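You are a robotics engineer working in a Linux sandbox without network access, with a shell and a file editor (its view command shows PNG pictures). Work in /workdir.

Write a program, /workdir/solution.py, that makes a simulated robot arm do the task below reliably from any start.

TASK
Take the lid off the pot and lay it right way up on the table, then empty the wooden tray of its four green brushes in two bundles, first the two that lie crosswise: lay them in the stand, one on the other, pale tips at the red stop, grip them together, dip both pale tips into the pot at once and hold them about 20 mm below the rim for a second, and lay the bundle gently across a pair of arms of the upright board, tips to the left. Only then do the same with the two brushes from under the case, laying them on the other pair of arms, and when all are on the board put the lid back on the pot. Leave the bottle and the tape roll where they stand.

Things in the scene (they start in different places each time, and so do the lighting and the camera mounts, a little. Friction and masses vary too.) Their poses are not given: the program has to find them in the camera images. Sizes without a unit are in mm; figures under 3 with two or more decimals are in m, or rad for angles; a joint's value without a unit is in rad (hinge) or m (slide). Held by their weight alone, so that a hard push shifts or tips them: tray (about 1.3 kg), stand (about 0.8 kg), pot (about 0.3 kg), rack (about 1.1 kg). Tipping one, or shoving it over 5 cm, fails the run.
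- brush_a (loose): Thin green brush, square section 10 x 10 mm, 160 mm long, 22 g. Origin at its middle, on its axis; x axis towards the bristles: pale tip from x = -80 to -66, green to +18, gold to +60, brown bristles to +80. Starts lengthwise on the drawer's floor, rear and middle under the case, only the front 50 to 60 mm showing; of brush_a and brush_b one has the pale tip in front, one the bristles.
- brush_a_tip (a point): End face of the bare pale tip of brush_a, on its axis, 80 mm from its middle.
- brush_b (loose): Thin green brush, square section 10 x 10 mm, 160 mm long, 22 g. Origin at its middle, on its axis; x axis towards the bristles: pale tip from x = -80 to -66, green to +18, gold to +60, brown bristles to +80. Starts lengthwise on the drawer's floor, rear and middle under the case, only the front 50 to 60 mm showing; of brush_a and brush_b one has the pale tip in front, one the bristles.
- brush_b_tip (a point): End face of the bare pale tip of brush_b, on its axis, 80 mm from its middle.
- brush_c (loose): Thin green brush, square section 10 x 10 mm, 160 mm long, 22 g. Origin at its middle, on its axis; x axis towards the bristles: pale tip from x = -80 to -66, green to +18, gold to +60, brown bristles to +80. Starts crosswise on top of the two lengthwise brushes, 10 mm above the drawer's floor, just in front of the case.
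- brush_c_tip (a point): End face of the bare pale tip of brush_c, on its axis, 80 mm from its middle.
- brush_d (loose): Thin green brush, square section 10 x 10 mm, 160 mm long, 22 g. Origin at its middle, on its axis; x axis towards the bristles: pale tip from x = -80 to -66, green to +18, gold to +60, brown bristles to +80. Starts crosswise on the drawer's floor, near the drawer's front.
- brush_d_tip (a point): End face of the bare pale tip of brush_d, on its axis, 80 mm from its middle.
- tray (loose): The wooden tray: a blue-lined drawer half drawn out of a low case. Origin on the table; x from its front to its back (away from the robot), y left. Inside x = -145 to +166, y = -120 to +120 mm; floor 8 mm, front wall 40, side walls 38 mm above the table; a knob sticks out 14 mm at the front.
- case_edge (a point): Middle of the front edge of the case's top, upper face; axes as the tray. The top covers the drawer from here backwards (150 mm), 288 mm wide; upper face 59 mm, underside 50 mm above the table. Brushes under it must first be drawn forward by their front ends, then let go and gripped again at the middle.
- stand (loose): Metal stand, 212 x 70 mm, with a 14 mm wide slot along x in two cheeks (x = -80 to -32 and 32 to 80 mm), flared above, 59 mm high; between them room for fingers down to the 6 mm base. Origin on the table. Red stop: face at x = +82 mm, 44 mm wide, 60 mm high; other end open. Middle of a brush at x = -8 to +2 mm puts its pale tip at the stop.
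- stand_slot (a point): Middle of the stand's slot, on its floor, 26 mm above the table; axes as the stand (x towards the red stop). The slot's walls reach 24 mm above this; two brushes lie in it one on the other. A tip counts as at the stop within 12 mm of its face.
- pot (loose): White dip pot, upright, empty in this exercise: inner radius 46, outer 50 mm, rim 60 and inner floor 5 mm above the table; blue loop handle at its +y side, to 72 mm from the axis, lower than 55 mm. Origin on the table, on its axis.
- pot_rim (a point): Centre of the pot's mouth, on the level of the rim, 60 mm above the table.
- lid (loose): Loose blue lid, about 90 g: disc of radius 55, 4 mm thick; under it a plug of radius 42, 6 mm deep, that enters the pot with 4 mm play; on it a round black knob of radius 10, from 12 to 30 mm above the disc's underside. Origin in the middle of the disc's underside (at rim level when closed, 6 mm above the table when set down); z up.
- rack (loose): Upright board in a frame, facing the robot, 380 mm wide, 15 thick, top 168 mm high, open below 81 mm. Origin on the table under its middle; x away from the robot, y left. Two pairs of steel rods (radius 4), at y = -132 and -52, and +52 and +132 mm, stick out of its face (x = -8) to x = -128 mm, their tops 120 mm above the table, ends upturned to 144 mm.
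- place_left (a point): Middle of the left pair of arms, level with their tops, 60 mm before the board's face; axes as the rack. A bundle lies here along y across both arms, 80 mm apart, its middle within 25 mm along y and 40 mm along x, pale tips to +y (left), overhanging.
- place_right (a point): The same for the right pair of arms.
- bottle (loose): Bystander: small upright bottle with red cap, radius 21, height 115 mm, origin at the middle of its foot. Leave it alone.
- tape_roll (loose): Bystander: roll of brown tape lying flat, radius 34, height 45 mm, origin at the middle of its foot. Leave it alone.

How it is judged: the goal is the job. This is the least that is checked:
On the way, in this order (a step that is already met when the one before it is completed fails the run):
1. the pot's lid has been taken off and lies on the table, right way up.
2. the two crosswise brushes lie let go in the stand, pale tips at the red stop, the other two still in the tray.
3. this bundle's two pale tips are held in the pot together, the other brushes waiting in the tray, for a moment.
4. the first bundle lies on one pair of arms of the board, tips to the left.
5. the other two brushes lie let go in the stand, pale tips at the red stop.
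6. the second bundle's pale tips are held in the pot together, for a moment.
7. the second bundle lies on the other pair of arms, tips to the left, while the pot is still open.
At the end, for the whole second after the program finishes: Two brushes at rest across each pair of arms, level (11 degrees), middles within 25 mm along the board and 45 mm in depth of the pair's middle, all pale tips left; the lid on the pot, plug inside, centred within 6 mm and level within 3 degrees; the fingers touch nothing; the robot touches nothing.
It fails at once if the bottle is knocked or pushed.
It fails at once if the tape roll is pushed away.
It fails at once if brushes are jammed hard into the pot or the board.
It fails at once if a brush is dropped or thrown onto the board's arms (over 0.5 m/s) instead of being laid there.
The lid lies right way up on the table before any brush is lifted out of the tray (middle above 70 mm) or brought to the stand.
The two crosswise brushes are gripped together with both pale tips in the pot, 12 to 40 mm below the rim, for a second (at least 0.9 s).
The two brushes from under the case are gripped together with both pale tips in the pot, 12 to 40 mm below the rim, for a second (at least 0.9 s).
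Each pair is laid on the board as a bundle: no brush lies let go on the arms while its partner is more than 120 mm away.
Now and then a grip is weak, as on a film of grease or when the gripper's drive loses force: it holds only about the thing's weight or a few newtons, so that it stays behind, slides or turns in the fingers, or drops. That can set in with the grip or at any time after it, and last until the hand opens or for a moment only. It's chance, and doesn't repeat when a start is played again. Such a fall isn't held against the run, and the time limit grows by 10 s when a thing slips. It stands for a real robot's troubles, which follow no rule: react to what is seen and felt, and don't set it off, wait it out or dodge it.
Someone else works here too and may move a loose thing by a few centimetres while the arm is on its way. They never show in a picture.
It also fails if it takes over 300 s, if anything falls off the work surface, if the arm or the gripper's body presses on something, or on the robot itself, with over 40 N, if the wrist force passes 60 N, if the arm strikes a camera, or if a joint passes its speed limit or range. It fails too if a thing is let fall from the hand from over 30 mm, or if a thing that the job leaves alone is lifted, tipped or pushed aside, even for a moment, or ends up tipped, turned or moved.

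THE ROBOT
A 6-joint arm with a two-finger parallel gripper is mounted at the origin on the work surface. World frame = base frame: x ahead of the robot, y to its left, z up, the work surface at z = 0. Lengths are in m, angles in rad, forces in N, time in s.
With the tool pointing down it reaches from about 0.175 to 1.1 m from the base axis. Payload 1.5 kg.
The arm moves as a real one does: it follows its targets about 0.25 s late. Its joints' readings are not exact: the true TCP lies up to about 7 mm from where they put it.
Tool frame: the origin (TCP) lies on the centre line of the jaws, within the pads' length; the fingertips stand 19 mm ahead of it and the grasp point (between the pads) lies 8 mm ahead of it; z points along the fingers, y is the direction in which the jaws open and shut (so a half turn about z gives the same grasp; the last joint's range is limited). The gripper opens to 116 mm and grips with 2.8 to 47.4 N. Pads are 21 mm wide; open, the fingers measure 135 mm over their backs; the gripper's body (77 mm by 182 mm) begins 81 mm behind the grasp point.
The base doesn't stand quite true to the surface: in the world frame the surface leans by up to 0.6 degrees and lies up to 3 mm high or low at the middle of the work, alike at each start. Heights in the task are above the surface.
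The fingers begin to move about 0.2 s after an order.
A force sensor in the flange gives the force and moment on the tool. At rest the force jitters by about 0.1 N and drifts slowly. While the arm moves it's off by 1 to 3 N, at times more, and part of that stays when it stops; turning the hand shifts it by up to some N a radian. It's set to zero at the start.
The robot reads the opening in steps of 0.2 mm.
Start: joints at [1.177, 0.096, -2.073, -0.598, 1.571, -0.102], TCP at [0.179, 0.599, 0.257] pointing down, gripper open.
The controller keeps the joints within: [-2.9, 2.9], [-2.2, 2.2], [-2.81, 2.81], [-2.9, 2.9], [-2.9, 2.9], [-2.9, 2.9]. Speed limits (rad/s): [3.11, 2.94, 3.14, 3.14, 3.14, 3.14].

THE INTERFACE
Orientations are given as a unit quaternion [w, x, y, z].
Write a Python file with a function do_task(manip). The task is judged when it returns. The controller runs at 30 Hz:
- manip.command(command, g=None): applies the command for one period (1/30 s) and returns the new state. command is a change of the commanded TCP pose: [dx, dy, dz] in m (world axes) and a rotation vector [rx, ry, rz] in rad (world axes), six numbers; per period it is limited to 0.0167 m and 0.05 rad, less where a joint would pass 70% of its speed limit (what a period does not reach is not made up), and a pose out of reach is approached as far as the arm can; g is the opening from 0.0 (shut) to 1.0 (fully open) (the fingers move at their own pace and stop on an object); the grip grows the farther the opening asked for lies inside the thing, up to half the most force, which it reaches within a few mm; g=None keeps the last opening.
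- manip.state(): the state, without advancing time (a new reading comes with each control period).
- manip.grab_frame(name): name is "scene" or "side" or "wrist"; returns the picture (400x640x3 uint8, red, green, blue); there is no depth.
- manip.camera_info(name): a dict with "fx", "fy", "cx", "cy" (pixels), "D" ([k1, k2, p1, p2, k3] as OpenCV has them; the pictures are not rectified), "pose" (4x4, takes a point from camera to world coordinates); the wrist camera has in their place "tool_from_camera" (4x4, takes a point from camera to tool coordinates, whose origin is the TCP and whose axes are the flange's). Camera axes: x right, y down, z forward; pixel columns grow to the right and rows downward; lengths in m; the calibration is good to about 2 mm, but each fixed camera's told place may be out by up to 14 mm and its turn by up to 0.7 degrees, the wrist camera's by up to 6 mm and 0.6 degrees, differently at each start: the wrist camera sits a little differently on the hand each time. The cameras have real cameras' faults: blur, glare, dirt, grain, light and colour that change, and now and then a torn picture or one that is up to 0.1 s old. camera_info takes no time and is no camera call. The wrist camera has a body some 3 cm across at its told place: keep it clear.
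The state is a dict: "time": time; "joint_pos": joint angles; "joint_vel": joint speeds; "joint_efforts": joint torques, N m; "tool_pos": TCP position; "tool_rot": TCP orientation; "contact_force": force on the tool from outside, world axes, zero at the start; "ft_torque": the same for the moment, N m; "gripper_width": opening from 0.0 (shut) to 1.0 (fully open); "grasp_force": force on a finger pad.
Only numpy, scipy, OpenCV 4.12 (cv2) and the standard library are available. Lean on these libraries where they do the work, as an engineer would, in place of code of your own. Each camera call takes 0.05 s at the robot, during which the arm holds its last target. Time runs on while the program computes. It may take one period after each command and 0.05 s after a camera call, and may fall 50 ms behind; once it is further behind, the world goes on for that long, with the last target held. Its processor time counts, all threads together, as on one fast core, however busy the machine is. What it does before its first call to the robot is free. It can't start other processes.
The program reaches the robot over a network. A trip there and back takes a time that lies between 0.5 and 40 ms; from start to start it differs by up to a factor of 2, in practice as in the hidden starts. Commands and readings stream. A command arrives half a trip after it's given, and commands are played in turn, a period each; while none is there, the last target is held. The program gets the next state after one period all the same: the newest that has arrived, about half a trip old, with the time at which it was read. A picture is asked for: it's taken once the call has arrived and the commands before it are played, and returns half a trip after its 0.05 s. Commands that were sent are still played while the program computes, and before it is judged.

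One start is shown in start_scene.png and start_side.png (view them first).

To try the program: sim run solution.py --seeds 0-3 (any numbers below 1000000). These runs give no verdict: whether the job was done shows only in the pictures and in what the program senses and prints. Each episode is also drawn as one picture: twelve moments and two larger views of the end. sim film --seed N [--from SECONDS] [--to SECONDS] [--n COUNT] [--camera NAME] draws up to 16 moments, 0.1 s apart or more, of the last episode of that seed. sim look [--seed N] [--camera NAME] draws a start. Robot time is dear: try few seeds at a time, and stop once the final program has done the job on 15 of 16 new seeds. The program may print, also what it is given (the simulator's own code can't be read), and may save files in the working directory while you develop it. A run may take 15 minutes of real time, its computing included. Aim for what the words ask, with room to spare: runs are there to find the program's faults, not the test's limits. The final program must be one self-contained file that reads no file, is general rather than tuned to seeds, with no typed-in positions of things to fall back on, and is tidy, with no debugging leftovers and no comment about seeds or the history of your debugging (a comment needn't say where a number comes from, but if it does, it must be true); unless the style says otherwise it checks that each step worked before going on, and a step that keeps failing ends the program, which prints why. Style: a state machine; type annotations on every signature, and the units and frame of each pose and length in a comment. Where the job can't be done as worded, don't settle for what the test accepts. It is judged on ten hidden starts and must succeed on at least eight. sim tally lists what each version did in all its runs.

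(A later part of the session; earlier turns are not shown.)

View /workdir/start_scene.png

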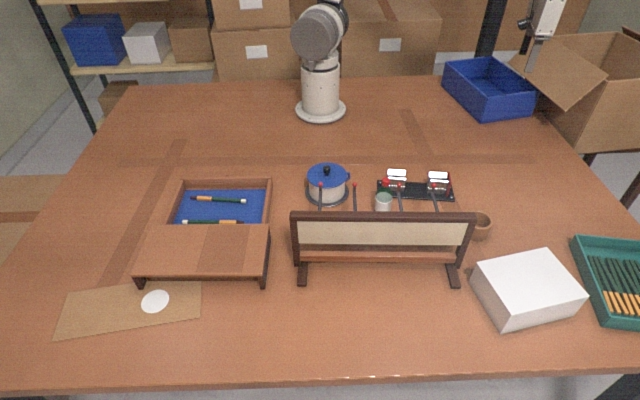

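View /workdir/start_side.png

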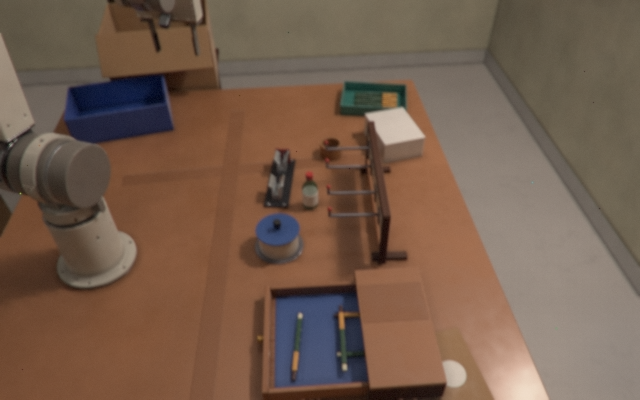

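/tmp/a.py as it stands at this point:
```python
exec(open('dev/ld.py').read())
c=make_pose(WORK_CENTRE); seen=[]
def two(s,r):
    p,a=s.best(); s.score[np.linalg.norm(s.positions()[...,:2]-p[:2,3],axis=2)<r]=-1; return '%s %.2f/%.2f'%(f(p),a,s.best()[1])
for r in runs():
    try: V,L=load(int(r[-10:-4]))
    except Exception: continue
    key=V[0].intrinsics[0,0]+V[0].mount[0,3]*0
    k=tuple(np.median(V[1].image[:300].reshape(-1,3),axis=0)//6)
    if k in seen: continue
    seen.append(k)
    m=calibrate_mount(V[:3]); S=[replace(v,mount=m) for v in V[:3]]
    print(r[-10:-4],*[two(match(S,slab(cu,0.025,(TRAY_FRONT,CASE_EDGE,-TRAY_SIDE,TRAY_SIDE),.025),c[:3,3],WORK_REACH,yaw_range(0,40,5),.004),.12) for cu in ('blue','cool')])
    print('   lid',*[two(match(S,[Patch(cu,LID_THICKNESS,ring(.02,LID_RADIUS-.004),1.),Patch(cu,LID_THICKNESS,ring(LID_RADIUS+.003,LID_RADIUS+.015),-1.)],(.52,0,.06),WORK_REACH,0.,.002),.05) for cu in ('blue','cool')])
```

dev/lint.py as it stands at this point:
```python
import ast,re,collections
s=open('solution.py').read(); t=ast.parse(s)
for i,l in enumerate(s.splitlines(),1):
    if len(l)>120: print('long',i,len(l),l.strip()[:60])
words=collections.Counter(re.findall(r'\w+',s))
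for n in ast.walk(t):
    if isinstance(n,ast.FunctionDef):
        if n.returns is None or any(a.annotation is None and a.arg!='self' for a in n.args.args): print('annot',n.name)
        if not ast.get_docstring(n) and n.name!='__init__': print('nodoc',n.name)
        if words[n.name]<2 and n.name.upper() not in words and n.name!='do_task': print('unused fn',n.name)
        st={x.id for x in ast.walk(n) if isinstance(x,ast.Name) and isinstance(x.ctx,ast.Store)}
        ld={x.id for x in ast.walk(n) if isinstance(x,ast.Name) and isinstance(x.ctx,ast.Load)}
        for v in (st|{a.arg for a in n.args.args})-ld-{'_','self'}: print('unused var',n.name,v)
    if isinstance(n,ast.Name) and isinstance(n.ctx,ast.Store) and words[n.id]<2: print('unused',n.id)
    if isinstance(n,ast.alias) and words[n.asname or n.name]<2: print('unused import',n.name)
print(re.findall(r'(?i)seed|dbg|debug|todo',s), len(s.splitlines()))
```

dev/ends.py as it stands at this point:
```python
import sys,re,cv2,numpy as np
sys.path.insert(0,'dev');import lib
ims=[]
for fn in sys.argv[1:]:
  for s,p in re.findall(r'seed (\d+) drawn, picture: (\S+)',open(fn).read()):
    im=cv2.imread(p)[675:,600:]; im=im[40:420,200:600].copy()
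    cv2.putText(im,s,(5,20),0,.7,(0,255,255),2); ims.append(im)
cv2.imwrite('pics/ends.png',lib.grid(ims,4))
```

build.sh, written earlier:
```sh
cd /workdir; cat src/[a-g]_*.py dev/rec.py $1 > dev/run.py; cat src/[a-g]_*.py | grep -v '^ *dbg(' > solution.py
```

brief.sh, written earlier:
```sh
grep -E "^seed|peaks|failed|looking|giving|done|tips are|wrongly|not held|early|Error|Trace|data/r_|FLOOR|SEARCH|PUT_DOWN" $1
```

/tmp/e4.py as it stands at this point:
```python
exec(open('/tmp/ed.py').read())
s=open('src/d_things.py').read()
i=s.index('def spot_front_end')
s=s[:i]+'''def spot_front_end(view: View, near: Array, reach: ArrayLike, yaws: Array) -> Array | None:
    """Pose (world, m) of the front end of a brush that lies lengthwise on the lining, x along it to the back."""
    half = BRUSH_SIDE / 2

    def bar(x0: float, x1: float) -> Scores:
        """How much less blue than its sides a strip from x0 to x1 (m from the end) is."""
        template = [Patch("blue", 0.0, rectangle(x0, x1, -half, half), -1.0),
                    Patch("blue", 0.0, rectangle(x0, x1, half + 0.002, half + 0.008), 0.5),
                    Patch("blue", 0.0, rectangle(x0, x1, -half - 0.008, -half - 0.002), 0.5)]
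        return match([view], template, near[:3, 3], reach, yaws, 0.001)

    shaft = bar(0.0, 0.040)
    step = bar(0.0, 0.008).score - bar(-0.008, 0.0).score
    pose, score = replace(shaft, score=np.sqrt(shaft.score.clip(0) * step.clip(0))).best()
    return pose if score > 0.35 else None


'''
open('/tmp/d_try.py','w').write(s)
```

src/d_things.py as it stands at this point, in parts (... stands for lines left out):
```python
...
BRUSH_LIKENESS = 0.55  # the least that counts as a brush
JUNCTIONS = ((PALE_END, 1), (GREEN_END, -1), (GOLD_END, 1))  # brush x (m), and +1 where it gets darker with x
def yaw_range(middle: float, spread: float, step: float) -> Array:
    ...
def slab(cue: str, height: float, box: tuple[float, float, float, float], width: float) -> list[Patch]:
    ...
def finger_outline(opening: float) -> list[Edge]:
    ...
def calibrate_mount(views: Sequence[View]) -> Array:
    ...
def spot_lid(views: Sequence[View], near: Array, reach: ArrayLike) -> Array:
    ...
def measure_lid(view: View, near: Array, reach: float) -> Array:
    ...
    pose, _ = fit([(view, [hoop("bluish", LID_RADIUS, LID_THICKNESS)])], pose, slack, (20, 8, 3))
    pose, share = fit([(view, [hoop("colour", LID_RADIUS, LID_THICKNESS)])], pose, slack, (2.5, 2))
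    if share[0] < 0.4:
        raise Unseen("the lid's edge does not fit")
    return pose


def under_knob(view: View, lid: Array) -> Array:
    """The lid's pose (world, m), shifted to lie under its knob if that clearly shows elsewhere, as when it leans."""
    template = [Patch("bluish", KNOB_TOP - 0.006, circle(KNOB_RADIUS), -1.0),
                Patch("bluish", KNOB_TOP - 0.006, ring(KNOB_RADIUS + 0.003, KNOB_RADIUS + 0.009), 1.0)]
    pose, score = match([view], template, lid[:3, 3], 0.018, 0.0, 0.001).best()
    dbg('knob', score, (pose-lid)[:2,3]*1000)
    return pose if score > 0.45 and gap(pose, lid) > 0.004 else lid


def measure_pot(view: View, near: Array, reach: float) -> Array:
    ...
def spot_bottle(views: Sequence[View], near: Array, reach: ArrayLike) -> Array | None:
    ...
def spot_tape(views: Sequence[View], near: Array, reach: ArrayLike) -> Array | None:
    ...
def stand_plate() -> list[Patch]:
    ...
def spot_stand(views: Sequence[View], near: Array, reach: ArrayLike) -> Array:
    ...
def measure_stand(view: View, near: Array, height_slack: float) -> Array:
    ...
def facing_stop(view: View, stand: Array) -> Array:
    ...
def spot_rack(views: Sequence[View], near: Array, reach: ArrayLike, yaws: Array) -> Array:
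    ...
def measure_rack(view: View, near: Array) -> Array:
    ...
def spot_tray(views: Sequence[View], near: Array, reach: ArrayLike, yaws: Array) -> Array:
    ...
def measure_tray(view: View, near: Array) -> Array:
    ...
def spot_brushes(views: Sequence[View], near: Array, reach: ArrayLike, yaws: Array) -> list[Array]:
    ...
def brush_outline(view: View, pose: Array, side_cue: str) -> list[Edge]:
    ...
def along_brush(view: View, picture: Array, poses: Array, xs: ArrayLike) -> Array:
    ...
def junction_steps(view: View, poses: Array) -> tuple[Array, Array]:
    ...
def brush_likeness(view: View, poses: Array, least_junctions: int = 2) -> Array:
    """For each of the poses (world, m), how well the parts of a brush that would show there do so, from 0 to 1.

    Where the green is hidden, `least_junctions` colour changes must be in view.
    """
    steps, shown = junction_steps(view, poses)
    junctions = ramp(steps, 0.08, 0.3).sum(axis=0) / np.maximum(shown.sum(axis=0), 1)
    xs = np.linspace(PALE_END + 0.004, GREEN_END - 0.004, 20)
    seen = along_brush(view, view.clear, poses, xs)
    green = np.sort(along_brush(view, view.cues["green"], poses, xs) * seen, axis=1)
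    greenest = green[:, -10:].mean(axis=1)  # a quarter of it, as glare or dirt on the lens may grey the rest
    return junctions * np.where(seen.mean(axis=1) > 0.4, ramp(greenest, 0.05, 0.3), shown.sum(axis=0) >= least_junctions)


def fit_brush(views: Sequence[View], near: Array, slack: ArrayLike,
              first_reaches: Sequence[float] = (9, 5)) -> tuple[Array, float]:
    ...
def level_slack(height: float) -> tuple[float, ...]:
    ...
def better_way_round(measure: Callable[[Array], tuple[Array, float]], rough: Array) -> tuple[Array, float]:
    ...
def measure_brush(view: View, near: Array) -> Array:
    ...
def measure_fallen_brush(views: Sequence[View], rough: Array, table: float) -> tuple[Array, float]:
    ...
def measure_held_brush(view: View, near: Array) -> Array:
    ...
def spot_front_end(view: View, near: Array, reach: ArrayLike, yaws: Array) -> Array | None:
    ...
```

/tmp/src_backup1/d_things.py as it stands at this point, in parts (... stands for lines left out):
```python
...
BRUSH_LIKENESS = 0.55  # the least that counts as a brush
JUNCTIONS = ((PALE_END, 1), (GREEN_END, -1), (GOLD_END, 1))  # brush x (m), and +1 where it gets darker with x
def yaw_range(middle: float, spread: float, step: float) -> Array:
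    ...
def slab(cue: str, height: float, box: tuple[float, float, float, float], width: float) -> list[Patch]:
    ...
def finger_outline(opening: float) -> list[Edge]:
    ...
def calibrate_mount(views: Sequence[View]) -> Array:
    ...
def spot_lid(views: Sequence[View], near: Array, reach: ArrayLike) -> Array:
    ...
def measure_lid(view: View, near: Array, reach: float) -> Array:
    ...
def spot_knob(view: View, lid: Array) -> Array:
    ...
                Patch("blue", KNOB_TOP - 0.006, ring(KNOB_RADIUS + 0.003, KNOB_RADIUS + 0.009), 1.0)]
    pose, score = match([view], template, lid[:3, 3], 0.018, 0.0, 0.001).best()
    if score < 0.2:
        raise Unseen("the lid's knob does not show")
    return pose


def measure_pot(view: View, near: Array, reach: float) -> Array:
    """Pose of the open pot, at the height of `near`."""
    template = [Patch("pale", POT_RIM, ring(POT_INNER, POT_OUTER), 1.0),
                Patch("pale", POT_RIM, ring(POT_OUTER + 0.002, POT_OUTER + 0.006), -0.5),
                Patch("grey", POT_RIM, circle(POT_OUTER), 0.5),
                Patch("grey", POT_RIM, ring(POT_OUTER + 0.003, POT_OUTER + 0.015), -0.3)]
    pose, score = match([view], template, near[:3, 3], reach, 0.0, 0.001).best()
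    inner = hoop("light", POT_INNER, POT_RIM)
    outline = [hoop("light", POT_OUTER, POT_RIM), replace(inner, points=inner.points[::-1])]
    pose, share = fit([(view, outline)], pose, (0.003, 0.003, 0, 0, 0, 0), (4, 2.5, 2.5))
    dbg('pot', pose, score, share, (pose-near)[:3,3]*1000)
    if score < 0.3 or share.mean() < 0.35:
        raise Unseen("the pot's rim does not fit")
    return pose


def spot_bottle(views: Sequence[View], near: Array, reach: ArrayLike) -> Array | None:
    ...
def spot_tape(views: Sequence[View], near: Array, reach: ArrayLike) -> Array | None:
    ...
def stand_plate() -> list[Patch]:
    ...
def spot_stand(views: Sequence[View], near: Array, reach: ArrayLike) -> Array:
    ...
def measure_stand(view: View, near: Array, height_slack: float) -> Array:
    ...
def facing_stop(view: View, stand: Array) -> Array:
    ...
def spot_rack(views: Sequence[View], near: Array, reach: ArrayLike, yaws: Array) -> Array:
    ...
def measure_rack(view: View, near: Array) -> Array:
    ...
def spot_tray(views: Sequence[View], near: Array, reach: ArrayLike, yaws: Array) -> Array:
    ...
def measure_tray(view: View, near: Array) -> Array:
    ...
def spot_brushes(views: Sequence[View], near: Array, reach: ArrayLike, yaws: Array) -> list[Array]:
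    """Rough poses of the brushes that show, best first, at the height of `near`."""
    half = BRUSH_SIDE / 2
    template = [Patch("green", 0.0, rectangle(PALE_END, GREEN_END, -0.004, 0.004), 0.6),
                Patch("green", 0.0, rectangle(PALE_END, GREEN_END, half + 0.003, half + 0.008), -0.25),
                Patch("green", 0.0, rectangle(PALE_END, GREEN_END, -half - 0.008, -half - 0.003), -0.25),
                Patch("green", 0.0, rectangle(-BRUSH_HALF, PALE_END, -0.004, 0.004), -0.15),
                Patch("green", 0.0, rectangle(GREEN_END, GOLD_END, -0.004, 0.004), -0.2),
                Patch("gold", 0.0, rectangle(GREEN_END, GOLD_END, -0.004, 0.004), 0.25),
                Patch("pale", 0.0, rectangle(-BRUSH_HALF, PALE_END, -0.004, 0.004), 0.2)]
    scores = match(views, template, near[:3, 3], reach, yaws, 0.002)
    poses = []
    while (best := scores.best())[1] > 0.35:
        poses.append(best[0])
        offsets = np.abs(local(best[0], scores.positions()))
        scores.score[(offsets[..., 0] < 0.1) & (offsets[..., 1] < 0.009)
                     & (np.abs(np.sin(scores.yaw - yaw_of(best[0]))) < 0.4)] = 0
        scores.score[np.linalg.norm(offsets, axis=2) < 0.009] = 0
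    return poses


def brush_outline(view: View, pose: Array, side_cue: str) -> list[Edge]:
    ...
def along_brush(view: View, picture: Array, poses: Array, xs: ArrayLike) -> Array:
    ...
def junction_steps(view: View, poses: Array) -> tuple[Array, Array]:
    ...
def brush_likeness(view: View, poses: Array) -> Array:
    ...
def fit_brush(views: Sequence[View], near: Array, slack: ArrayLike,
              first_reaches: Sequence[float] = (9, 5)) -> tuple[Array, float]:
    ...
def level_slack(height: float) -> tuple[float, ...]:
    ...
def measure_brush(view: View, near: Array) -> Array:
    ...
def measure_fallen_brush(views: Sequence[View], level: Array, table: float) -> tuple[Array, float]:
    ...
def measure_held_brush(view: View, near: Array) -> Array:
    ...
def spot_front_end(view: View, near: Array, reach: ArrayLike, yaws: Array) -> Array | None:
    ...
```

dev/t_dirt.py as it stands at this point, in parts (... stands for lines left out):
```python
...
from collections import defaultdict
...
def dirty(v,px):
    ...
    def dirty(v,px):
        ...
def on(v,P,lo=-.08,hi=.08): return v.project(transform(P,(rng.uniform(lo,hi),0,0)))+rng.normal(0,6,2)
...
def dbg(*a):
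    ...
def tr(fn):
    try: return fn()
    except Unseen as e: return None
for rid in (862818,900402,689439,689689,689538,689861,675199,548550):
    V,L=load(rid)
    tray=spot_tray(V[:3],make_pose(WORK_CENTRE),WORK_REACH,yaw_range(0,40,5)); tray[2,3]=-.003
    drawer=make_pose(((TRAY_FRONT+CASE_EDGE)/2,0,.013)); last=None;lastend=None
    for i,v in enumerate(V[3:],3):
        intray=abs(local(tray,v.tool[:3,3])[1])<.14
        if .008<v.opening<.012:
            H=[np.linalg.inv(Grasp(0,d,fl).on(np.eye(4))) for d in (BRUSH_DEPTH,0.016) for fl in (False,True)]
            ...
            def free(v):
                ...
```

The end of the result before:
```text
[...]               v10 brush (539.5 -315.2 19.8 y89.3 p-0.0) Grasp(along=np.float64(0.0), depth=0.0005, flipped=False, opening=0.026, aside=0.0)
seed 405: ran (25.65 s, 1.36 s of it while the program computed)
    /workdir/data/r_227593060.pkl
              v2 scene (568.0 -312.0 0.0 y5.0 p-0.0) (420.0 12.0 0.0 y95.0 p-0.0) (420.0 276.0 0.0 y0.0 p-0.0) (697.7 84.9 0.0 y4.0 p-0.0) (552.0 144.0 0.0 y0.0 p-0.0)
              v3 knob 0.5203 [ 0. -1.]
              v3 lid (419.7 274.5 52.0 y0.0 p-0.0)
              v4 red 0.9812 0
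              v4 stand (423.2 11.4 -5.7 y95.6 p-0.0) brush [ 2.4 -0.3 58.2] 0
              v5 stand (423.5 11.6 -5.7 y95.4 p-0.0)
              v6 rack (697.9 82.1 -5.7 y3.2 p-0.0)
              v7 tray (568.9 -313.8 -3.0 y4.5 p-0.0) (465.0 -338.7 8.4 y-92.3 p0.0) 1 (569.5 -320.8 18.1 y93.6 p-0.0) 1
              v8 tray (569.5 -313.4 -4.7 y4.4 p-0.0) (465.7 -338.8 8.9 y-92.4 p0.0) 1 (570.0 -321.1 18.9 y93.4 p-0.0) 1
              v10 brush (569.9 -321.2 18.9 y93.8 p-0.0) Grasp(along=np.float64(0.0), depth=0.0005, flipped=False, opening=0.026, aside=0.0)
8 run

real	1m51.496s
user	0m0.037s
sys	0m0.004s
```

```bash
cd /workdir && python3 - <<'E'
exec(open('/tmp/ed.py').read())
s=open('src/d_things.py').read()
i=s.index('def under_knob'); j=s.index('def measure_pot'); s=s[:i]+s[i:j].replace('"bluish"','"blue"').replace('0.45','0.4')+s[j:]
open('src/d_things.py','w').write(s)
sub('d_things.py',('''    return junctions * np.where(seen.mean(axis=1) > 0.4, ramp(greenest, 0.05, 0.3), shown.sum(axis=0) >= least_junctions)
''','''    green_in_view = seen.mean(axis=1) > 0.4
    return junctions * np.where(green_in_view, ramp(greenest, 0.05, 0.3), shown.sum(axis=0) >= least_junctions)
'''))
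E
sh dev/build.sh dev/probe4.py; sim run dev/run.py --seeds 406-417 > p4b.txt; grep -c "data/" p4b.txt; grep "FAIL\|looking\|Error\|stopped" p4b.txt | cut -c1-200
cat > dev/t_margin.py <<'E'
exec(open('dev/ld.py').read())
_match=match;_fit=fit;LAST={}
def match(*a,**k):
    s=_match(*a,**k); LAST['s']=replace(s,score=s.score.copy()); return s
def fit(*a,**k):
    r=_fit(*a,**k); LAST['share']=r[1]; return r
def two(r):
    s=LAST['s']; p,a=s.best(); s.score[np.linalg.norm(s.positions()[...,:2]-p[:2,3],axis=2)<r]=-1; return '%.2f/%.2f'%(a,s.best()[1])
c=make_pose(WORK_CENTRE); seen=[]
def tr(fn):
    try: return fn()
    except Unseen as e: return None
for r in runs()[::-1]:
    try: V,L=load(int(r[-10:-4]))
    except Exception: continue
    k=V[0].image[:300].reshape(-1,3).mean(0); k=np.r_[k,V[1].image[:300].reshape(-1,3).mean(0)]
    if any(np.abs(k-q).max()<2.5 for q in seen): continue
    seen.append(k)
    m=calibrate_mount(V[:3]); S=[replace(v,mount=m) for v in V[:3]]; o=[r[-10:-4],'mount %.2f'%LAST['share'].mean()]
    tr(lambda:spot_lid(S,raised(c,POT_RIM),WORK_REACH)); o+=['lid',two(.04)]
    tray=spot_tray(S,c,WORK_REACH,yaw_range(0,40,5)); o+=['tray',two(.12)]
    spot_stand(S,c,WORK_REACH); o+=['stand',two(.06)]
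    spot_rack(S,c@make_pose((-BALL_X,0,0)),WORK_REACH,yaw_range(0,30,2)); o+=['rack',two(.03)]
    spot_bottle(S,c,WORK_REACH); o+=['bottle',two(.03)]
    spot_tape(S,c,WORK_REACH); o+=['tape',two(.03)]
    tray[2,3]=-.003; sc=[]
    for v in V[3:]:
        if abs(v.opening-.09)<.003 and abs(v.tool[2,3]-.22)<.005 and len(sc)<3:
            t=tr(lambda:measure_tray(v,tray)); sh=LAST['share']
            P=spot_brushes([v],raised(tray@make_pose((-.052,0,.013)),.003),(.1,.12),yaw_range(0,180,4)); s=LAST['s']
            sc.append('[%.1f %.1f|'%(sh[0::2].max(),sh[1::2].max())+' '.join('%.2f'%s.score.ravel()[np.argmin(np.linalg.norm(s.positions()-p[:3,3],axis=2))] for p in P)+']')
    print(*o,*sc)
E
python3 dev/t_margin.py
```

```text
12
779464 mount 1.00 lid 0.85/0.41 tray 0.71/0.19 stand 0.67/0.17 rack 0.69/0.30 bottle 1.32/0.73 tape 0.42/0.26 [1.0 1.0|0.81 0.77] [1.0 1.0|0.82 0.76] [1.0 1.0|0.83 0.75]
771441 mount 0.94 lid 0.87/0.44 tray 0.72/0.19 stand 0.51/0.20 rack 0.72/0.35 bottle 1.31/0.82 tape 0.40/0.21 [1.0 1.0|0.75 0.44] [1.0 1.0|0.72 0.50] [1.0 1.0|0.72 0.50]
770535 mount 0.96 lid 0.87/0.40 tray 0.63/0.19 stand 0.61/0.20 rack 0.68/0.28 bottle 1.03/0.71 tape 0.44/0.26 [1.0 1.0|0.72 0.69] [1.0 1.0|0.70 0.65] [1.0 1.0|0.70 0.66]
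771602 mount 0.90 lid 0.93/0.41 tray 0.65/0.21 stand 0.63/0.18 rack 0.84/0.35 bottle 1.38/0.74 tape 0.45/0.22 [1.0 1.0|0.77 0.77] [1.0 1.0|0.79 0.78] [1.0 1.0|0.80 0.78]
722082 mount 1.00 lid 0.87/0.38 tray 0.70/0.19 stand 0.53/0.18 rack 0.64/0.27 bottle 1.31/0.73 tape 0.47/0.25 [1.0 1.0|0.72 0.65] [1.0 1.0|0.70 0.60] [1.0 1.0|0.70 0.58]
722417 mount 0.96 lid 0.83/0.45 tray 0.63/0.21 stand 0.58/0.17 rack 0.79/0.37 bottle 1.28/0.78 tape 0.51/0.25 [1.0 1.0|0.74 0.63] [1.0 1.0|0.72 0.71] [1.0 1.0|0.73 0.70]
718910 mount 0.98 lid 0.87/0.39 tray 0.70/0.21 stand 0.61/0.17 rack 0.70/0.29 bottle 1.12/0.80 tape 0.35/0.27 [1.0 1.0|0.73 0.69] [1.0 1.0|0.70 0.69] [1.0 1.0|0.70 0.69]
720268 mount 0.96 lid 0.90/0.37 tray 0.64/0.21 stand 0.58/0.21 rack 0.69/0.32 bottle 1.28/0.73 tape 0.62/0.21 [1.0 1.0|0.78 0.72] [1.0 1.0|0.80 0.62] [1.0 1.0|0.79 0.63]
673455 mount 0.94 lid 0.89/0.39 tray 0.71/0.21 stand 0.68/0.17 rack 0.75/0.36 bottle 1.32/0.81 tape 0.32/0.27 [1.0 1.0|0.83 0.78] [1.0 1.0|0.80 0.78] [1.0 1.0|0.79 0.78]
672924 mount 0.97 lid 0.93/0.37 tray 0.64/0.20 stand 0.48/0.17 rack 0.67/0.32 bottle 0.92/0.67 tape 0.46/0.28 [1.0 1.0|0.78 0.56] [1.0 1.0|0.75] [1.0 1.0|0.76]
673001 mount 0.95 lid 0.90/0.39 tray 0.68/0.21 stand 0.68/0.17 rack 0.78/0.35 bottle 1.06/0.73 tape 0.54/0.25 [1.0 1.0|0.72 0.71] [1.0 1.0|0.75 0.72] [1.0 1.0|0.74 0.71]
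673484 mount 1.00 lid 0.67/0.38 tray 0.65/0.18 stand 0.43/0.16 rack 0.65/0.28 bottle 1.30/0.75 tape 0.42/0.20 [1.0 1.0|0.76 0.75] [1.0 1.0|0.76 0.70] [1.0 1.0|0.77 0.69]
593060 mount 0.93 lid 0.89/0.41 tray 0.72/0.21 stand 0.65/0.18 rack 0.76/0.31 bottle 1.20/0.73 tape 0.63/0.24 [1.0 1.0|0.73 0.71] [1.0 1.0|0.75 0.71] [1.0 1.0|0.75 0.71]
591153 mount 0.99 lid 0.67/0.41 tray 0.67/0.21 stand 0.44/0.17 rack 0.69/0.35 bottle 1.28/0.73 tape 0.44/0.26 [1.0 1.0|0.72 0.70] [1.0 1.0|0.71 0.70] [1.0 1.0|0.70 0.70]
584040 mount 0.98 lid 0.89/0.38 tray 0.71/0.21 stand 0.51/0.17 rack 0.79/0.34 bottle 1.31/0.79 tape 0.37/0.25 [1.0 1.0|0.80 0.76] [1.0 1.0|0.77 0.75] [1.0 1.0|0.78 0.74]
588089 mount 0.90 lid 0.76/0.41 tray 0.65/0.20 stand 0.61/0.18 rack 0.73/0.35 bottle 1.33/0.72 tape 0.47/0.25 [1.0 1.0|0.71 0.71] [1.0 1.0|0.74 0.74] [1.0 1.0|0.74 0.74]
541602 mount 0.92 lid 0.66/0.37 tray 0.64/0.19 stand 0.47/0.17 rack 0.60/0.28 bottle 1.23/0.68 tape 0.29/0.26 [1.0 1.0|0.62 0.38] [1.0 1.0|0.62 0.45] [1.0 1.0|0.63 0.46]
541247 mount 0.98 lid 0.67/0.32 tray 0.54/0.17 stand 0.51/0.25 rack 0.43/0.18 bottle 1.21/0.72 tape 0.60/0.20 [1.0 1.0|0.68 0.64] [1.0 1.0|0.74 0.69] [1.0 1.0|0.74 0.69]
541346 mount 0.94 lid 0.87/0.46 tray 0.67/0.20 stand 0.57/0.21 rack 0.78/0.37 bottle 1.35/1.08 tape 0.42/0.22 [1.0 1.0|0.77 0.64] [1.0 1.0|0.77 0.67] [1.0 1.0|0.76 0.65]
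541437 mount 0.96 lid 0.76/0.36 tray 0.49/0.17 stand 0.54/0.21 rack 0.58/0.23 bottle 1.16/0.77 tape 0.38/0.22 [1.0 1.0|0.69 0.63] [1.0 1.0|0.72 0.67] [1.0 1.0|0.71 0.68]
862818 mount 0.94 lid 0.74/0.38 tray 0.68/0.19 stand 0.55/0.17 rack 0.63/0.28 bottle 1.29/0.76 tape 0.37/0.20 [1.0 1.0|0.59 0.40] [1.0 1.0|0.43] [1.0 1.0|]
862811 mount 1.00 lid 0.88/0.38 tray 0.72/0.19 stand 0.61/0.19 rack 0.66/0.33 bottle 1.29/0.76 tape 0.52/0.25 [1.0 1.0|0.72 0.69]
997297 mount 0.99 lid 0.89/0.38 tray 0.74/0.21 stand 0.46/0.18 rack 0.75/0.33 bottle 1.30/0.78 tape 0.35/0.27 [1.0 1.0|0.74 0.72] [1.0 1.0|0.74] [1.0 1.0|0.69]
997293 mount 0.97 lid 0.91/0.38 tray 0.75/0.20 stand 0.71/0.17 rack 0.90/0.39 bottle 1.41/0.76 tape 0.37/0.29 [1.0 1.0|0.85 0.73] [1.0 1.0|0.84 0.73] [1.0 1.0|0.73]
675199 mount 0.97 lid 0.88/0.33 tray 0.68/0.18 stand 0.54/0.27 rack 0.71/0.34 bottle 1.32/0.81 tape 0.42/0.25 [1.0 1.0|0.74 0.65] [1.0 1.0|0.64] [1.0 1.0|]
016740 mount 0.97 lid 0.83/0.38 tray 0.68/0.20 stand 0.61/0.17 rack 0.67/0.30 bottle 1.30/0.70 tape 0.45/0.21 [1.0 1.0|0.75 0.40] [1.0 1.0|0.41]
232892 mount 0.92 lid 0.88/0.39 tray 0.62/0.19 stand 0.68/0.18 rack 0.61/0.27 bottle 1.11/0.83 tape 0.40/0.25 [1.0 1.0|0.75 0.68] [1.0 1.0|0.69] [1.0 1.0|]
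232887 mount 0.96 lid 0.90/0.36 tray 0.68/0.19 stand 0.68/0.17 rack 0.87/0.36 bottle 1.36/0.81 tape 0.46/0.23 [1.0 1.0|0.80 0.77] [1.0 1.0|0.77] [1.0 1.0|]
900402 mount 0.99 lid 0.77/0.40 tray 0.72/0.20 stand 0.56/0.17 rack 0.78/0.36 bottle 1.34/0.79 tape 0.38/0.23 [1.0 1.0|0.77 0.74] [1.0 1.0|0.75] [1.0 1.0|]
```

```bash
cd /workdir && cat > /tmp/a.py <<'E'
exec(open('dev/ld.py').read())
half=.005
base=[Patch("green", 0.0, rectangle(PALE_END, GREEN_END, -0.004, 0.004), 0.6),
                Patch("green", 0.0, rectangle(PALE_END, GREEN_END, half + 0.003, half + 0.008), -0.25),
                Patch("green", 0.0, rectangle(PALE_END, GREEN_END, -half - 0.008, -half - 0.003), -0.25),
                Patch("green", 0.0, rectangle(-BRUSH_HALF, PALE_END, -0.004, 0.004), -0.15),
                Patch("green", 0.0, rectangle(GREEN_END, GOLD_END, -0.004, 0.004), -0.2),
                Patch("gold", 0.0, rectangle(GREEN_END, GOLD_END, -0.004, 0.004), 0.25),
                Patch("pale", 0.0, rectangle(-BRUSH_HALF, PALE_END, -0.004, 0.004), 0.2)]
extra=[Patch("thin",0.,rectangle(-.08,.08,-.004,.004),.3),Patch("thin",0.,rectangle(-.08,.08,.008,.013),-.15),Patch("thin",0.,rectangle(-.08,.08,-.013,-.008),-.15)]
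c=make_pose(WORK_CENTRE)
def peaks(scores,n=4):
    o=[]
    for _ in range(n):
        best=scores.best(); o.append('%.2f'%best[1])
        offsets = np.abs(local(best[0], scores.positions()))
        scores.score[(offsets[..., 0] < 0.1) & (offsets[..., 1] < 0.009)& (np.abs(np.sin(scores.yaw - yaw_of(best[0]))) < 0.4)] = 0
        scores.score[np.linalg.norm(offsets, axis=2) < 0.009] = 0
    return ' '.join(o)
for rid in (771441,672924,541602,862818,'016740',675199,689439,862811,997297):
    V,L=load(rid); tray=spot_tray(V[:3],c,WORK_REACH,yaw_range(0,40,5)); tray[2,3]=-.003; n=0
    for i,v in enumerate(V[3:],3):
        if abs(v.opening-.09)<.003 and abs(v.tool[2,3]-.22)<.005 and n<5:
            n+=1; p=raised(tray@make_pose((-.052,0,.013)),.003)[:3,3]
            print(rid,i,peaks(match([v],base,p,(.1,.12),yaw_range(0,180,4),.002)),' | ',peaks(match([v],base+extra,p,(.1,.12),yaw_range(0,180,4),.002)))
    v=V[1]; p=(*(v.camera@make_pose((0,0,.45)))[:2,3],.02)
    print(rid,'survey',peaks(match([v],base,p,.3,yaw_range(0,180,4),.002)),' | ',peaks(match([v],base+extra,p,.3,yaw_range(0,180,4),.002)))
E
python3 /tmp/a.py
```

```text
771441 7 0.75 0.44 0.22 0.22  |  0.99 0.70 0.29 0.27
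771441 8 0.72 0.50 0.30 0.24  |  0.97 0.75 0.27 0.26
771441 9 0.72 0.50 0.29 0.24  |  0.97 0.75 0.27 0.26
771441 survey 0.27 0.25 0.25 0.24  |  0.27 0.26 0.26 0.25
672924 7 0.78 0.56 0.34 0.29  |  0.98 0.79 0.41 0.30
672924 8 0.75 0.34 0.32 0.28  |  0.97 0.53 0.40 0.30
672924 9 0.76 0.33 0.33 0.28  |  0.98 0.52 0.40 0.30
672924 survey 0.29 0.29 0.27 0.26  |  0.37 0.29 0.29 0.28
541602 7 0.62 0.38 0.29 0.20  |  0.88 0.59 0.26 0.21
541602 8 0.62 0.45 0.22 0.19  |  0.87 0.67 0.24 0.21
541602 9 0.63 0.46 0.23 0.20  |  0.88 0.68 0.24 0.21
541602 survey 0.29 0.29 0.26 0.26  |  0.31 0.27 0.27 0.27
862818 7 0.59 0.40 0.20 0.20  |  0.78 0.66 0.23 0.21
862818 11 0.43 0.22 0.19 0.18  |  0.69 0.22 0.22 0.22
862818 22 0.19 0.19 0.19 0.16  |  0.30 0.21 0.19 0.18
862818 26 0.22 0.20 0.19 0.18  |  0.22 0.22 0.21 0.20
862818 survey 0.24 0.23 0.23 0.22  |  0.26 0.26 0.22 0.22
016740 7 0.75 0.40 0.31 0.26  |  0.98 0.65 0.30 0.29
016740 10 0.41 0.30 0.27 0.27  |  0.67 0.33 0.29 0.29
016740 survey 0.27 0.25 0.24 0.24  |  0.28 0.27 0.27 0.26
675199 7 0.74 0.65 0.31 0.29  |  0.97 0.91 0.33 0.31
675199 11 0.64 0.29 0.28 0.27  |  0.89 0.38 0.31 0.29
675199 56 0.29 0.29 0.26 0.25  |  0.38 0.28 0.28 0.26
675199 58 0.36 0.28 0.25 0.25  |  0.57 0.28 0.27 0.25
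675199 60 0.78 0.36 0.28 0.25  |  1.04 0.57 0.28 0.27
675199 survey 0.37 0.31 0.27 0.27  |  0.37 0.32 0.30 0.30
689439 7 0.74 0.72 0.32 0.30  |  0.99 0.94 0.36 0.31
689439 11 0.74 0.32 0.31 0.30  |  0.99 0.41 0.31 0.30
689439 22 0.31 0.31 0.29 0.29  |  0.41 0.31 0.29 0.29
689439 24 0.76 0.30 0.30 0.29  |  1.02 0.30 0.29 0.28
689439 31 0.31 0.30 0.29 0.27  |  0.31 0.29 0.29 0.28
689439 survey 0.35 0.35 0.34 0.33  |  0.38 0.35 0.34 0.33
862811 8 0.72 0.69 0.31 0.31  |  0.96 0.95 0.35 0.34
862811 survey 0.28 0.27 0.27 0.27  |  0.30 0.28 0.28 0.28
997297 7 0.74 0.72 0.32 0.31  |  0.99 0.94 0.36 0.30
997297 11 0.74 0.31 0.31 0.30  |  1.00 0.41 0.30 0.30
997297 13 0.69 0.32 0.31 0.26  |  0.92 0.41 0.31 0.29
997297 survey 0.35 0.35 0.34 0.33  |  0.38 0.35 0.34 0.33
```

```bash
cd /workdir && cat > /tmp/a.py <<'E'
exec(open('dev/ld.py').read())
_match=match;LAST={}
def match(*a,**k):
    s=_match(*a,**k); LAST['s']=s.score.max(); return s
c=make_pose(WORK_CENTRE)
for rid in (862818,900402,689439,689689,689538,689861,675199,997293,997297):
    V,L=load(rid); o=[]
    st=spot_stand(V[:3],c,WORK_REACH)
    for i,v in enumerate(V[3:],3):
        z=v.tool[2,3]
        if abs(v.opening-.09)>.003: continue
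        if abs(z-.28)<.005: k,h='R',.130
        elif abs(z-.2)<.005: k,h='S',.03
        elif abs(z-.24)<.005: k,h='F',.005
        else: continue
        spot_brushes([v],make_pose((*transform(v.tool,(.045,-.02,0))[:2],h)),.08,yaw_range(0,180,4)); o.append(k+'%.2f'%LAST['s'])
    print(rid,*o)
E
python3 /tmp/a.py; python3 - <<'E'
exec(open('/tmp/ed.py').read())
sub('d_things.py',('''                Patch("green", 0.0, rectangle(PALE_END, GREEN_END, half + 0.003, half + 0.008), -0.25),
                Patch("green", 0.0, rectangle(PALE_END, GREEN_END, -half - 0.008, -half - 0.003), -0.25),
''',''),
('''-0.004, 0.004), 0.2)]
''','''-0.004, 0.004), 0.2),
                Patch("thin", 0.0, rectangle(-BRUSH_HALF, BRUSH_HALF, -0.004, 0.004), 0.3)]
    for beside in ((0.008, 0.013), (-0.013, -0.008)):  # brush y, m
        template += [Patch("green", 0.0, rectangle(PALE_END, GREEN_END, *beside), -0.25),
                     Patch("thin", 0.0, rectangle(-BRUSH_HALF, BRUSH_HALF, *beside), -0.15)]
'''),
('''best first, at the height of `near`."""
    half = BRUSH_SIDE / 2
''','''best first, at the height of `near`."""
'''),
('scores.best())[1] > 0.35','scores.best())[1] > 0.43'))
E
echo; python3 /tmp/a.py; python3 dev/t_dirt.py | grep -v "^[0-9 ]"
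```

```text
862818 S0.20 S0.46 S0.64 R0.72
900402 F0.77 F0.80 S0.52 S0.71 R0.69 S0.56 F0.78 F0.74 S0.71 R0.70
689439 S0.34 S0.65 S0.75 R0.70 S0.67 S0.69 S0.74 R0.73
689689 S0.27 S0.51 S0.70 R0.75 S0.50 S0.70 R0.75
689538 S0.27 F0.71 F0.74 S0.46 S0.71 R0.59 S0.45 S0.72 R0.65
689861 S0.25 S0.49 S0.65 R0.63 F0.60 F0.52 S0.47 S0.65 R0.59
675199 S0.30 S0.69 S0.77 F0.71 F0.77 S0.70 F0.69 F0.69 S0.76 S0.76 F0.70 F0.77 S0.69 F0.68 F0.70 S0.76 R0.75 S0.71 S0.74
997293 S0.27 S0.51 S0.70 F0.47 F0.52 F0.71 F0.74 S0.50 F0.62 F0.54 S0.70 R0.76
997297 S0.34 S0.65 S0.74 S0.72 F0.64 F0.65 F0.74 F0.72 S0.66 F0.46 F0.74 F0.46 F0.74 F0.46 F0.73 F0.46 F0.74 F0.46 F0.73

862818 S0.20 S0.67 S0.87 R0.92
900402 F1.00 F1.02 S0.75 S0.95 R0.89 S0.81 F1.01 F0.96 S0.94 R0.90
689439 S0.33 S0.82 S0.88 R0.88 S0.83 S0.84 S0.89 R0.93
689689 S0.26 S0.74 S0.93 R0.94 S0.73 S0.94 R0.94
689538 S0.28 F0.92 F0.96 S0.67 S0.94 R0.78 S0.66 S0.94 R0.86
689861 S0.25 S0.69 S0.90 R0.79 F0.85 F0.76 S0.66 S0.91 R0.76
675199 S0.28 S0.91 S0.99 F0.93 F0.95 S0.92 F0.92 F0.92 S0.99 S0.99 F0.93 F0.95 S0.91 F0.91 F0.93 S0.98 R0.96 S0.94 S0.97
997293 S0.26 S0.75 S0.92 F0.59 F0.65 F0.93 F0.96 S0.73 F0.81 F0.74 S0.94 R0.95
997297 S0.34 S0.82 S0.88 S0.87 F0.77 F0.74 F1.00 F0.97 S0.81 F0.60 F0.89 F0.60 F0.89 F0.60 F0.89 F0.60 F0.89 F0.60 F0.88
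end 49/52
end false 19/52
held 419/420
held clean 105/105
held false accept 211/420
held ok2mm 419/419
hend 67/68
hend clean 17/17
hend ok 67/67
hover 144/144
hover clean 36/36
hover ok 144/144
tray 155/156
tray false 0/156
tray z3mm 155/155
```

```bash
cd /workdir && sed -i 's/for d in (BRUSH_DEPTH,0.016)/for d in (BRUSH_DEPTH,0.016,0.022)/' dev/t_dirt.py; sh dev/build.sh; python3 dev/lint.py; sim run dev/run.py --seeds 305-307,400 > y1.txt; sh dev/brief.sh y1.txt | cut -c1-200; grep -h "held\|pot\|touch\|take\|room\|hung" y1.txt | cut -c10-150 | awk '{printf "%s; ", $0} /hung/{print ""}' | sed 's/  */ /g' | cut -c1-1500; python3 dev/ends.py y1.txt
```

View /workdir/pics/ends.png

```text
[] 1783
seed 305: ran (210.21 s, 3.94 s of it while the program computed)
  peaks (forces smoothed over 0.04 s; joint_speed as a share of its limit): {'wrist_N': 10.72, 'joint_speed': 0.58}; upsets: ['stand was moved 32 mm at 10.2 s']
    /workdir/data/r_228282901.pkl
      75.9 s  the tips are 16 and 24 mm below the rim
     124.8 s  DRAW_BRUSH failed: the grip is only 3.1 N
     158.3 s  GRIP_BUNDLE failed: the grip is only 5.6 N
     165.7 s  GRIP_BUNDLE failed: the grip is only 5.2 N
     182.0 s  the tips are 16 and 24 mm below the rim
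     208.9 s  the job is done
seed 306: ran (183.56 s, 3.62 s of it while the program computed)
  peaks (forces smoothed over 0.04 s; joint_speed as a share of its limit): {'wrist_N': 13.45, 'joint_speed': 0.57}; upsets: ['stand was moved 31 mm at 8.2 s']
    /workdir/data/r_228282619.pkl
      73.7 s  the tips are 16 and 24 mm below the rim
     155.5 s  the tips are 16 and 24 mm below the rim
     182.2 s  the job is done
seed 307: ran (189.99 s, 3.51 s of it while the program computed)
  peaks (forces smoothed over 0.04 s; joint_speed as a share of its limit): {'wrist_N': 11.32, 'joint_speed': 0.56}
    /workdir/data/r_228282665.pkl
      74.5 s  the tips are 16 and 24 mm below the rim
     118.7 s  looking again: the brush's front end is not where it was
     162.2 s  the tips are 16 and 24 mm below the rim
     188.7 s  the job is done
seed 400: ran (197.96 s, 4.61 s of it while the program computed)
  peaks (forces smoothed over 0.04 s; joint_speed as a share of its limit): {'wrist_N': 11.4, 'joint_speed': 0.57}
    /workdir/data/r_228282444.pkl
      68.1 s  GRIP_BUNDLE failed: the bundle is not held well
      89.1 s  the tips are 16 and 24 mm below the rim
     170.5 s  the tips are 16 and 24 mm below the rim
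     196.6 s  the job is done
seed 305 drawn, picture: /workdir/pics/film_82_305.png
seed 306 drawn, picture: /workdir/pics/film_82_306.png
seed 307 drawn, picture: /workdir/pics/film_82_307.png
seed 400 drawn, picture: /workdir/pics/film_82_400.png
 v3 take [ 0.188 0.444 -0.045] w 0.01938 F 23.7 room 9; v4 touch [ 0.6 0.7 -0.7]; v8 take [0.1 0.2 0.6] w 0.009498 F 23.49 room 14.9; v9 held 0.4962 -3.288 1; v9 touch [0.3 0.5 2.2]; v12 take [ 0.081 0.245 -0.036] w 0.009688 F 23.68 room 4.294; v13 held 0.5521 -3.099 1; v13 touch [0.6 0.5 0.9]; v15 take [ 0.25 0.35 -0.039] w 0.009878 F 23.7 room 13; v15 bodyroom [12, 12] [-256.5 230.9 -7.6] [-285.5 -70.9 -5.4] [-104.4 -124.5 7.6]; v16 held 0.5886 -2.548 1; v17 held -0.2149 -2.32 1; v17 pot (427.8 -26.8 -5.4 y0.0 p-0.0) 0.8428 [0.9 1. ] [0. 0.9 0. ]; v17 diproom 6.381; v18 held 0.3298 -1.978 1; v18 pot (428.9 -29.2 -5.4 y0.0 p-0.0) 0.5042 [0.5 0.4] [ 1.1 -2.4 0. ]; v18 diproom 6.169; v19 held -0.1138 -2.313 1; v20 held 0.4844 -2.551 1; v20 touch [ 0.4 0.5 -2.3]; v21 hung [-1.5 0.4 -0.7]; 
 v23 take [ 0.02 0.464 -0.066] w 0.009498 F 23.68 room 4.5; v25 take [0.5 0.1 0.3] w 0.009688 F 23.7 room 4.043; v26 held -0.186 1.559 1; v26 touch [-0.4 0.3 0.9]; v31 take [ 0.272 0.345 -0.102] w 0.009498 F 23.56 room 4.5; v33 take [ 0.057 0.23 -0.038] w 0.009688 F 23.7 room 3.318; v34 held -0.2425 -0.5872 1; v34 touch [ 0.308 0.432 -0.131]; v40 take [-0.2 0.8 0.7] w 0.009878 F 23.7 room 13; v40 bodyroom [13, 13] [-263.4 226.7 -3.3] [-280.7 -77.9 -1. ] [-104.8 -124.5 7.7]; v41 held 0.9717 -1.802 1; v42 held -0.04622 -1.787 1; v42 pot (427.8 -26.8 -5.4 y0.0 p-0.0) 0.856 [1. 1.] [-1.1 2.4 0. ]; v42 diproom 6.557; v43 held 0.06944 -1.481 1; v43 pot (429.0 -29.3 -5.4 y0.0 p-0.0) 0.5206 [0.5 0.4] [ 1.1 -2.5 0. ]; v43 diproom 6.512; v44 held -0.0504 -1.475 1; v45 held 0.02123 -2.011 1; v45 touch [ 0.5 0.4 -1.2]; v46 hung [-1. 0.5 0. ]; 
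 v47 take [ 0. 0.6 -0.1] w 0.01938 F 23.7 room 9; v48 pot (428.3 -26.3 -5.4 y0.0 p-0.0) 0.7656 [0.7 0.2] [-0.7 3.1 0. ]; v48 touch [0.6 0.3 0.4]; v3 take [ 0.211 0.371 -0.05 ] w 0.01938 F 23.7 room 9; v4 touch [0.2 0.7 0.1]; v8 take [0.2 0.3 0.5] w 0.009688 F 23.7 room 12.45; v9 held -0.8969 -1.126 1; v9 touch [-0.5 0.5 -0.1]; v12 take [ 0.178 0.405 -0.036] w 0.009688 F 23.7 room 4.641; v13 held 0.5831 -1.048 1; v13 touch [ 0.184 0.402 -0.171]; v15 take [ 0.2 0.7 -0. ] w 0.009878 F 23.7 room 13; v15 bodyroom [12, 12] [-345.8 -39.6 -5.8] [-312.1 205.1 -7.4] [ 367.3 -173.4 5.8]; v16 held 1.945 -1.965 1; v17 held -0.02883 -1.739 1; v17 pot (408.6 263.8 -7.4 y0.0 p-0.0) 0.9149 [1. 0.9] [-0.3 1.2 0. ]; v17 diproom 5.39; v18 held 0.4113 -1.437 1; v18 pot (409.8 261.9 -7.4 y0.0 p-0.0) 0.7436 [0.9 0.8] [ 1.2 -1.9 0. ]; v18 diproom 5.126; v19 held -0.1173 -0.7201 1; v20 held -0.2803 -1.856 1; v20 touch [ 0.5 0.4 -0.8]; v21 hung [-1.7 0.7 0.4]; 
 v23 take [-0.4 0.7 -0.1] w 0.009688 F 23.6 room 4.5; v25 take [ 0.165 0.389 -0.033] w 0.009688 F 23.69 room 4.332; v26 held -1.196 2.556 1; v26 touch [-0.6 0.5 -0.2]; v29 take [ 0.012 0.184 -0.036] w 0.009688 F 23.12 room 4.5; v31 take [ 0.159 0.395 -0.035] w 0.009688 F 23.7 room 3.951; v32 held -0.4372 -0.357 1; v32 touch [ 0.2 0.4 -1.3]; v34 take [ 0.2 0.6 -0. ] w 0.009878 F 23.7 room 13; v34 bodyroom [12, 12] [-344.9 -40.5 0.2] [-312.5 204. -1.3] [ 367.6 -171.9 5.9]; v35 held 1.846 -1.606 1; v36 held 0.01662 -1.64 1; v36 pot (408.6 263.8 -7.4 y0.0 p-0.0) 0.9166 [1. 0.9] [-1.2 2. 0. ]; v36 diproom 5.418; v37 held 0.4268 -1.821 1; v37 pot (409.9 261.9 -7.4 y0.0 p-0.0) 0.749 [0.9 0.8] [ 1.3 -2. 0. ]; v37 diproom 5.144; v38 held -0.2016 -0.7215 1; v39 held -0.2948 -1.486 1; v39 touch [0.5 0.6 1. ]; v40 hung [-2. 0.8 2.8]; 
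 v41 take [ 0.182 0.404 -0.049] w 0.01938 F 23.7 room 9; v42 pot (409.2 264.5 -7.4 y0.0 p-0.0) 0.878 [0.7 0.8] [-0.7 2.7 0. ]; v42 touch [0.5 0.5 0.6]; v3 take [ 0.192 0.403 -0.046] w 0.01938 F 23.7 room 9; v4 touch [0.4 0.7 0.2]; v8 take [0.175 0.318 0.492] w 0.009688 F 23.48 room 13.08; v9 held 0.08359 -3.698 1; v9 touch [-0.4 0.4 1.1]; v12 take [ 0.167 0.383 -0.035] w 0.009688 F 23.7 room 4.386; v13 held 1.227 -4.501 1; v13 touch [0.4 0.4 0.7]; v15 take [ 0.18 0.372 -0.044] w 0.009878 F 23.7 room 13; v15 bodyroom [12, 12] [-284. -124. -5.5] [-288.8 138.8 -8.1] [ 145. -114.5 5.5]; v16 held 1.199 -3.809 1; v17 held 0.01529 -4.031 1; v17 pot (422.9 274.1 -8.1 y0.0 p-0.0) 0.9405 [1. 0.8] [-0.431 0.478 0. ]; v17 diproom 5.836; v18 held 0.8087 -3.965 1; v18 pot (423.9 271.4 -8.1 y0.0 p-0.0) 0.5604 [0.7 0.2] [ 1.1 -2.7 0. ]; v18 diproom 5.317; v19 held -0.1622 -4.445 1; v20 held -0.804 -2.768 1; v20 touch [ 0.483 0.47 -0.404]; v21 hung [-1.7 0.3 0.9]; 
 v23 take [ 0.016 0.494 -0.075] w 0.009688 F 23.69 room 4.5; v25 take [ 0.168 0.39 -0.037] w 0.009688 F 23.7 room 4.078; v26 held -0.004388 2.114 1; v26 touch [-0.5 0.5 0.5]; v32 take [ 0.2 0.5 -0. ] w 0.009308 F 23.69 room 4.5; v34 take [ 0.124 0.344 -0.037] w 0.009688 F 23.7 room 4.804; v35 held 1.126 -3.767 1; v35 touch [-0.2 0.5 -3.4]; v37 take [ 0.177 0.309 -0.042] w 0.009878 F 23.7 room 13; v37 bodyroom [12, 12] [-281.6 -125.1 1.3] [-288.3 135.2 -1.4] [ 144.9 -114.2 5.4]; v38 held 1.785 -3.677 1; v39 held 0.07353 -3.876 1; v39 pot (423.1 274.3 -8.1 y0.0 p-0.0) 0.9589 [1. 0.8] [-0.9 2.9 0. ]; v39 diproom 5.424; v40 held 0.2272 -3.837 1; v40 pot (423.8 271.7 -8.1 y0.0 p-0.0) 0.5627 [0.8 0.1] [ 0.8 -2.7 0. ]; v40 diproom 5.278; v41 held -0.2537 -4.247 1; v42 held 0.006529 -4.559 1; v42 touch [0.4 0.5 1.3]; v43 hung [-2.2 0.4 2.1]; 
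 v44 take [0.4 0.6 0.1] w 0.01938 F 23.7 room 9; v45 pot (423.6 274.9 -8.1 y0.0 p-0.0) 0.8015 [0.8 0.5] [-0.3 3.2 0. ]; v45 touch [0.4 0.6 1.1]; v3 take [ 0.197 0.388 -0.048] w 0.01938 F 23.7 room 9; v4 touch [ 0.3 0.6 -0.3]; v8 take [0.2 0.2 0.6] w 0.009688 F 23.7 room 10.94; v9 held -0.2599 -1.002 1; v9 touch [-0.421 0.465 0.432]; v12 take [ 0.3 0.6 -0. ] w 0.009688 F 23.69 room 4.351; v13 held 1.059 -1.462 1; v13 touch [0.266 0.381 0.402]; v15 take [0.1 0.5 0.6] w 0.009878 F 23.7 room 13; v15 bodyroom [13, 13] [-271.9 -121.9 -4.1] [-272.8 151.1 -7.2] [ 380.4 -131.4 4.1]; v16 held 0.4322 -3.582 1; 1 s GRIP_BUNDLE failed: the bundle is not held well; v17 held -0.9382 -0.6383 1; v17 touch [0.3 0.3 7.6]; v19 take [0.1 0.4 0.6] w 0.009878 F 23.7 room 13; v19 bodyroom [13, 13] [-272.1 -122.1 -4.3] [-272.8 151.1 -7.2] [ 380.9 -130.7 4.3]; v20 held -0.0143 -3.653 1; v21 held 0.019 -3.382 1; v21 pot (445.9 256.4 -7.2 y0.0 p-0.0) 0.8151 [0.9 0.6] [-0.205 0.44 0. ]; v21 diproom 7.109; v22 held 0.2988 -4.774 1; v22 pot (447.4 254.4 -7.2 y0.0 p-0.0) 0.4519 [0.5 0.5] [ 1.6 -2. 0. ]; v22 diproom 6.917; v23 held -0.02323 -4.701 1; v24 held -0.06145 -5.12 1; v24 touch [0.5 0.5 0.8]; v25 hung [-1.5 0.2 0.2]; 
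 v27 take [-0.2 0.7 -0.1] w 0.009498 F 23.42 room 4.5; v29 take [ 0.3 0.6 -0. ] w 0.009688 F 23.69 room 4.657; v30 held 0.7163 -1.286 1; v30 touch [-0.1 0.5 0.7]; v33 take [ 0.169 0.418 -0.047] w 0.009688 F 23.66 room 4.5; v35 take [-0.017 0.151 -0.043] w 0.009688 F 23.68 room 2.827; v36 held -0.7139 2.848 1; v36 touch [ 0.4 0.4 -1.3]; v38 take [0.1 0.6 0.5] w 0.009878 F 23.69 room 13; v38 bodyroom [13, 13] [-267.8 -128.2 2.4] [-277.8 143.1 -0.5] [ 380.8 -130.9 4.3]; v39 held 1.269 -3.946 1; v40 held 0.001185 -3.509 1; v40 pot (446.0 256.5 -7.2 y0.0 p-0.0) 0.8083 [0.9 0.5] [-1.4 2.2 0. ]; v40 diproom 6.244; v41 held 0.2887 -4.704 1; v41 pot (447.3 254.5 -7.2 y0.0 p-0.0) 0.463 [0.5 0.5] [ 1.3 -2. 0. ]; v41 diproom 6.058; v42 held -0.04103 -4.5 1; v43 held -0.02882 -5.257 1; v43 touch [0.5 0.5 2.2]; v44 hung [-1.6 0.1 1.8]; 
 v45 take [ 0.181 0.393 -0.056] w 0.01938 F 23.7 room 9; v46 pot (446.3 256.7 -7.2 y0.0 p-0.0) 0.6597 [0.8 0.3] [-1. 2.2 0. ]; v46 touch [0.5 0.6 0.3];
```

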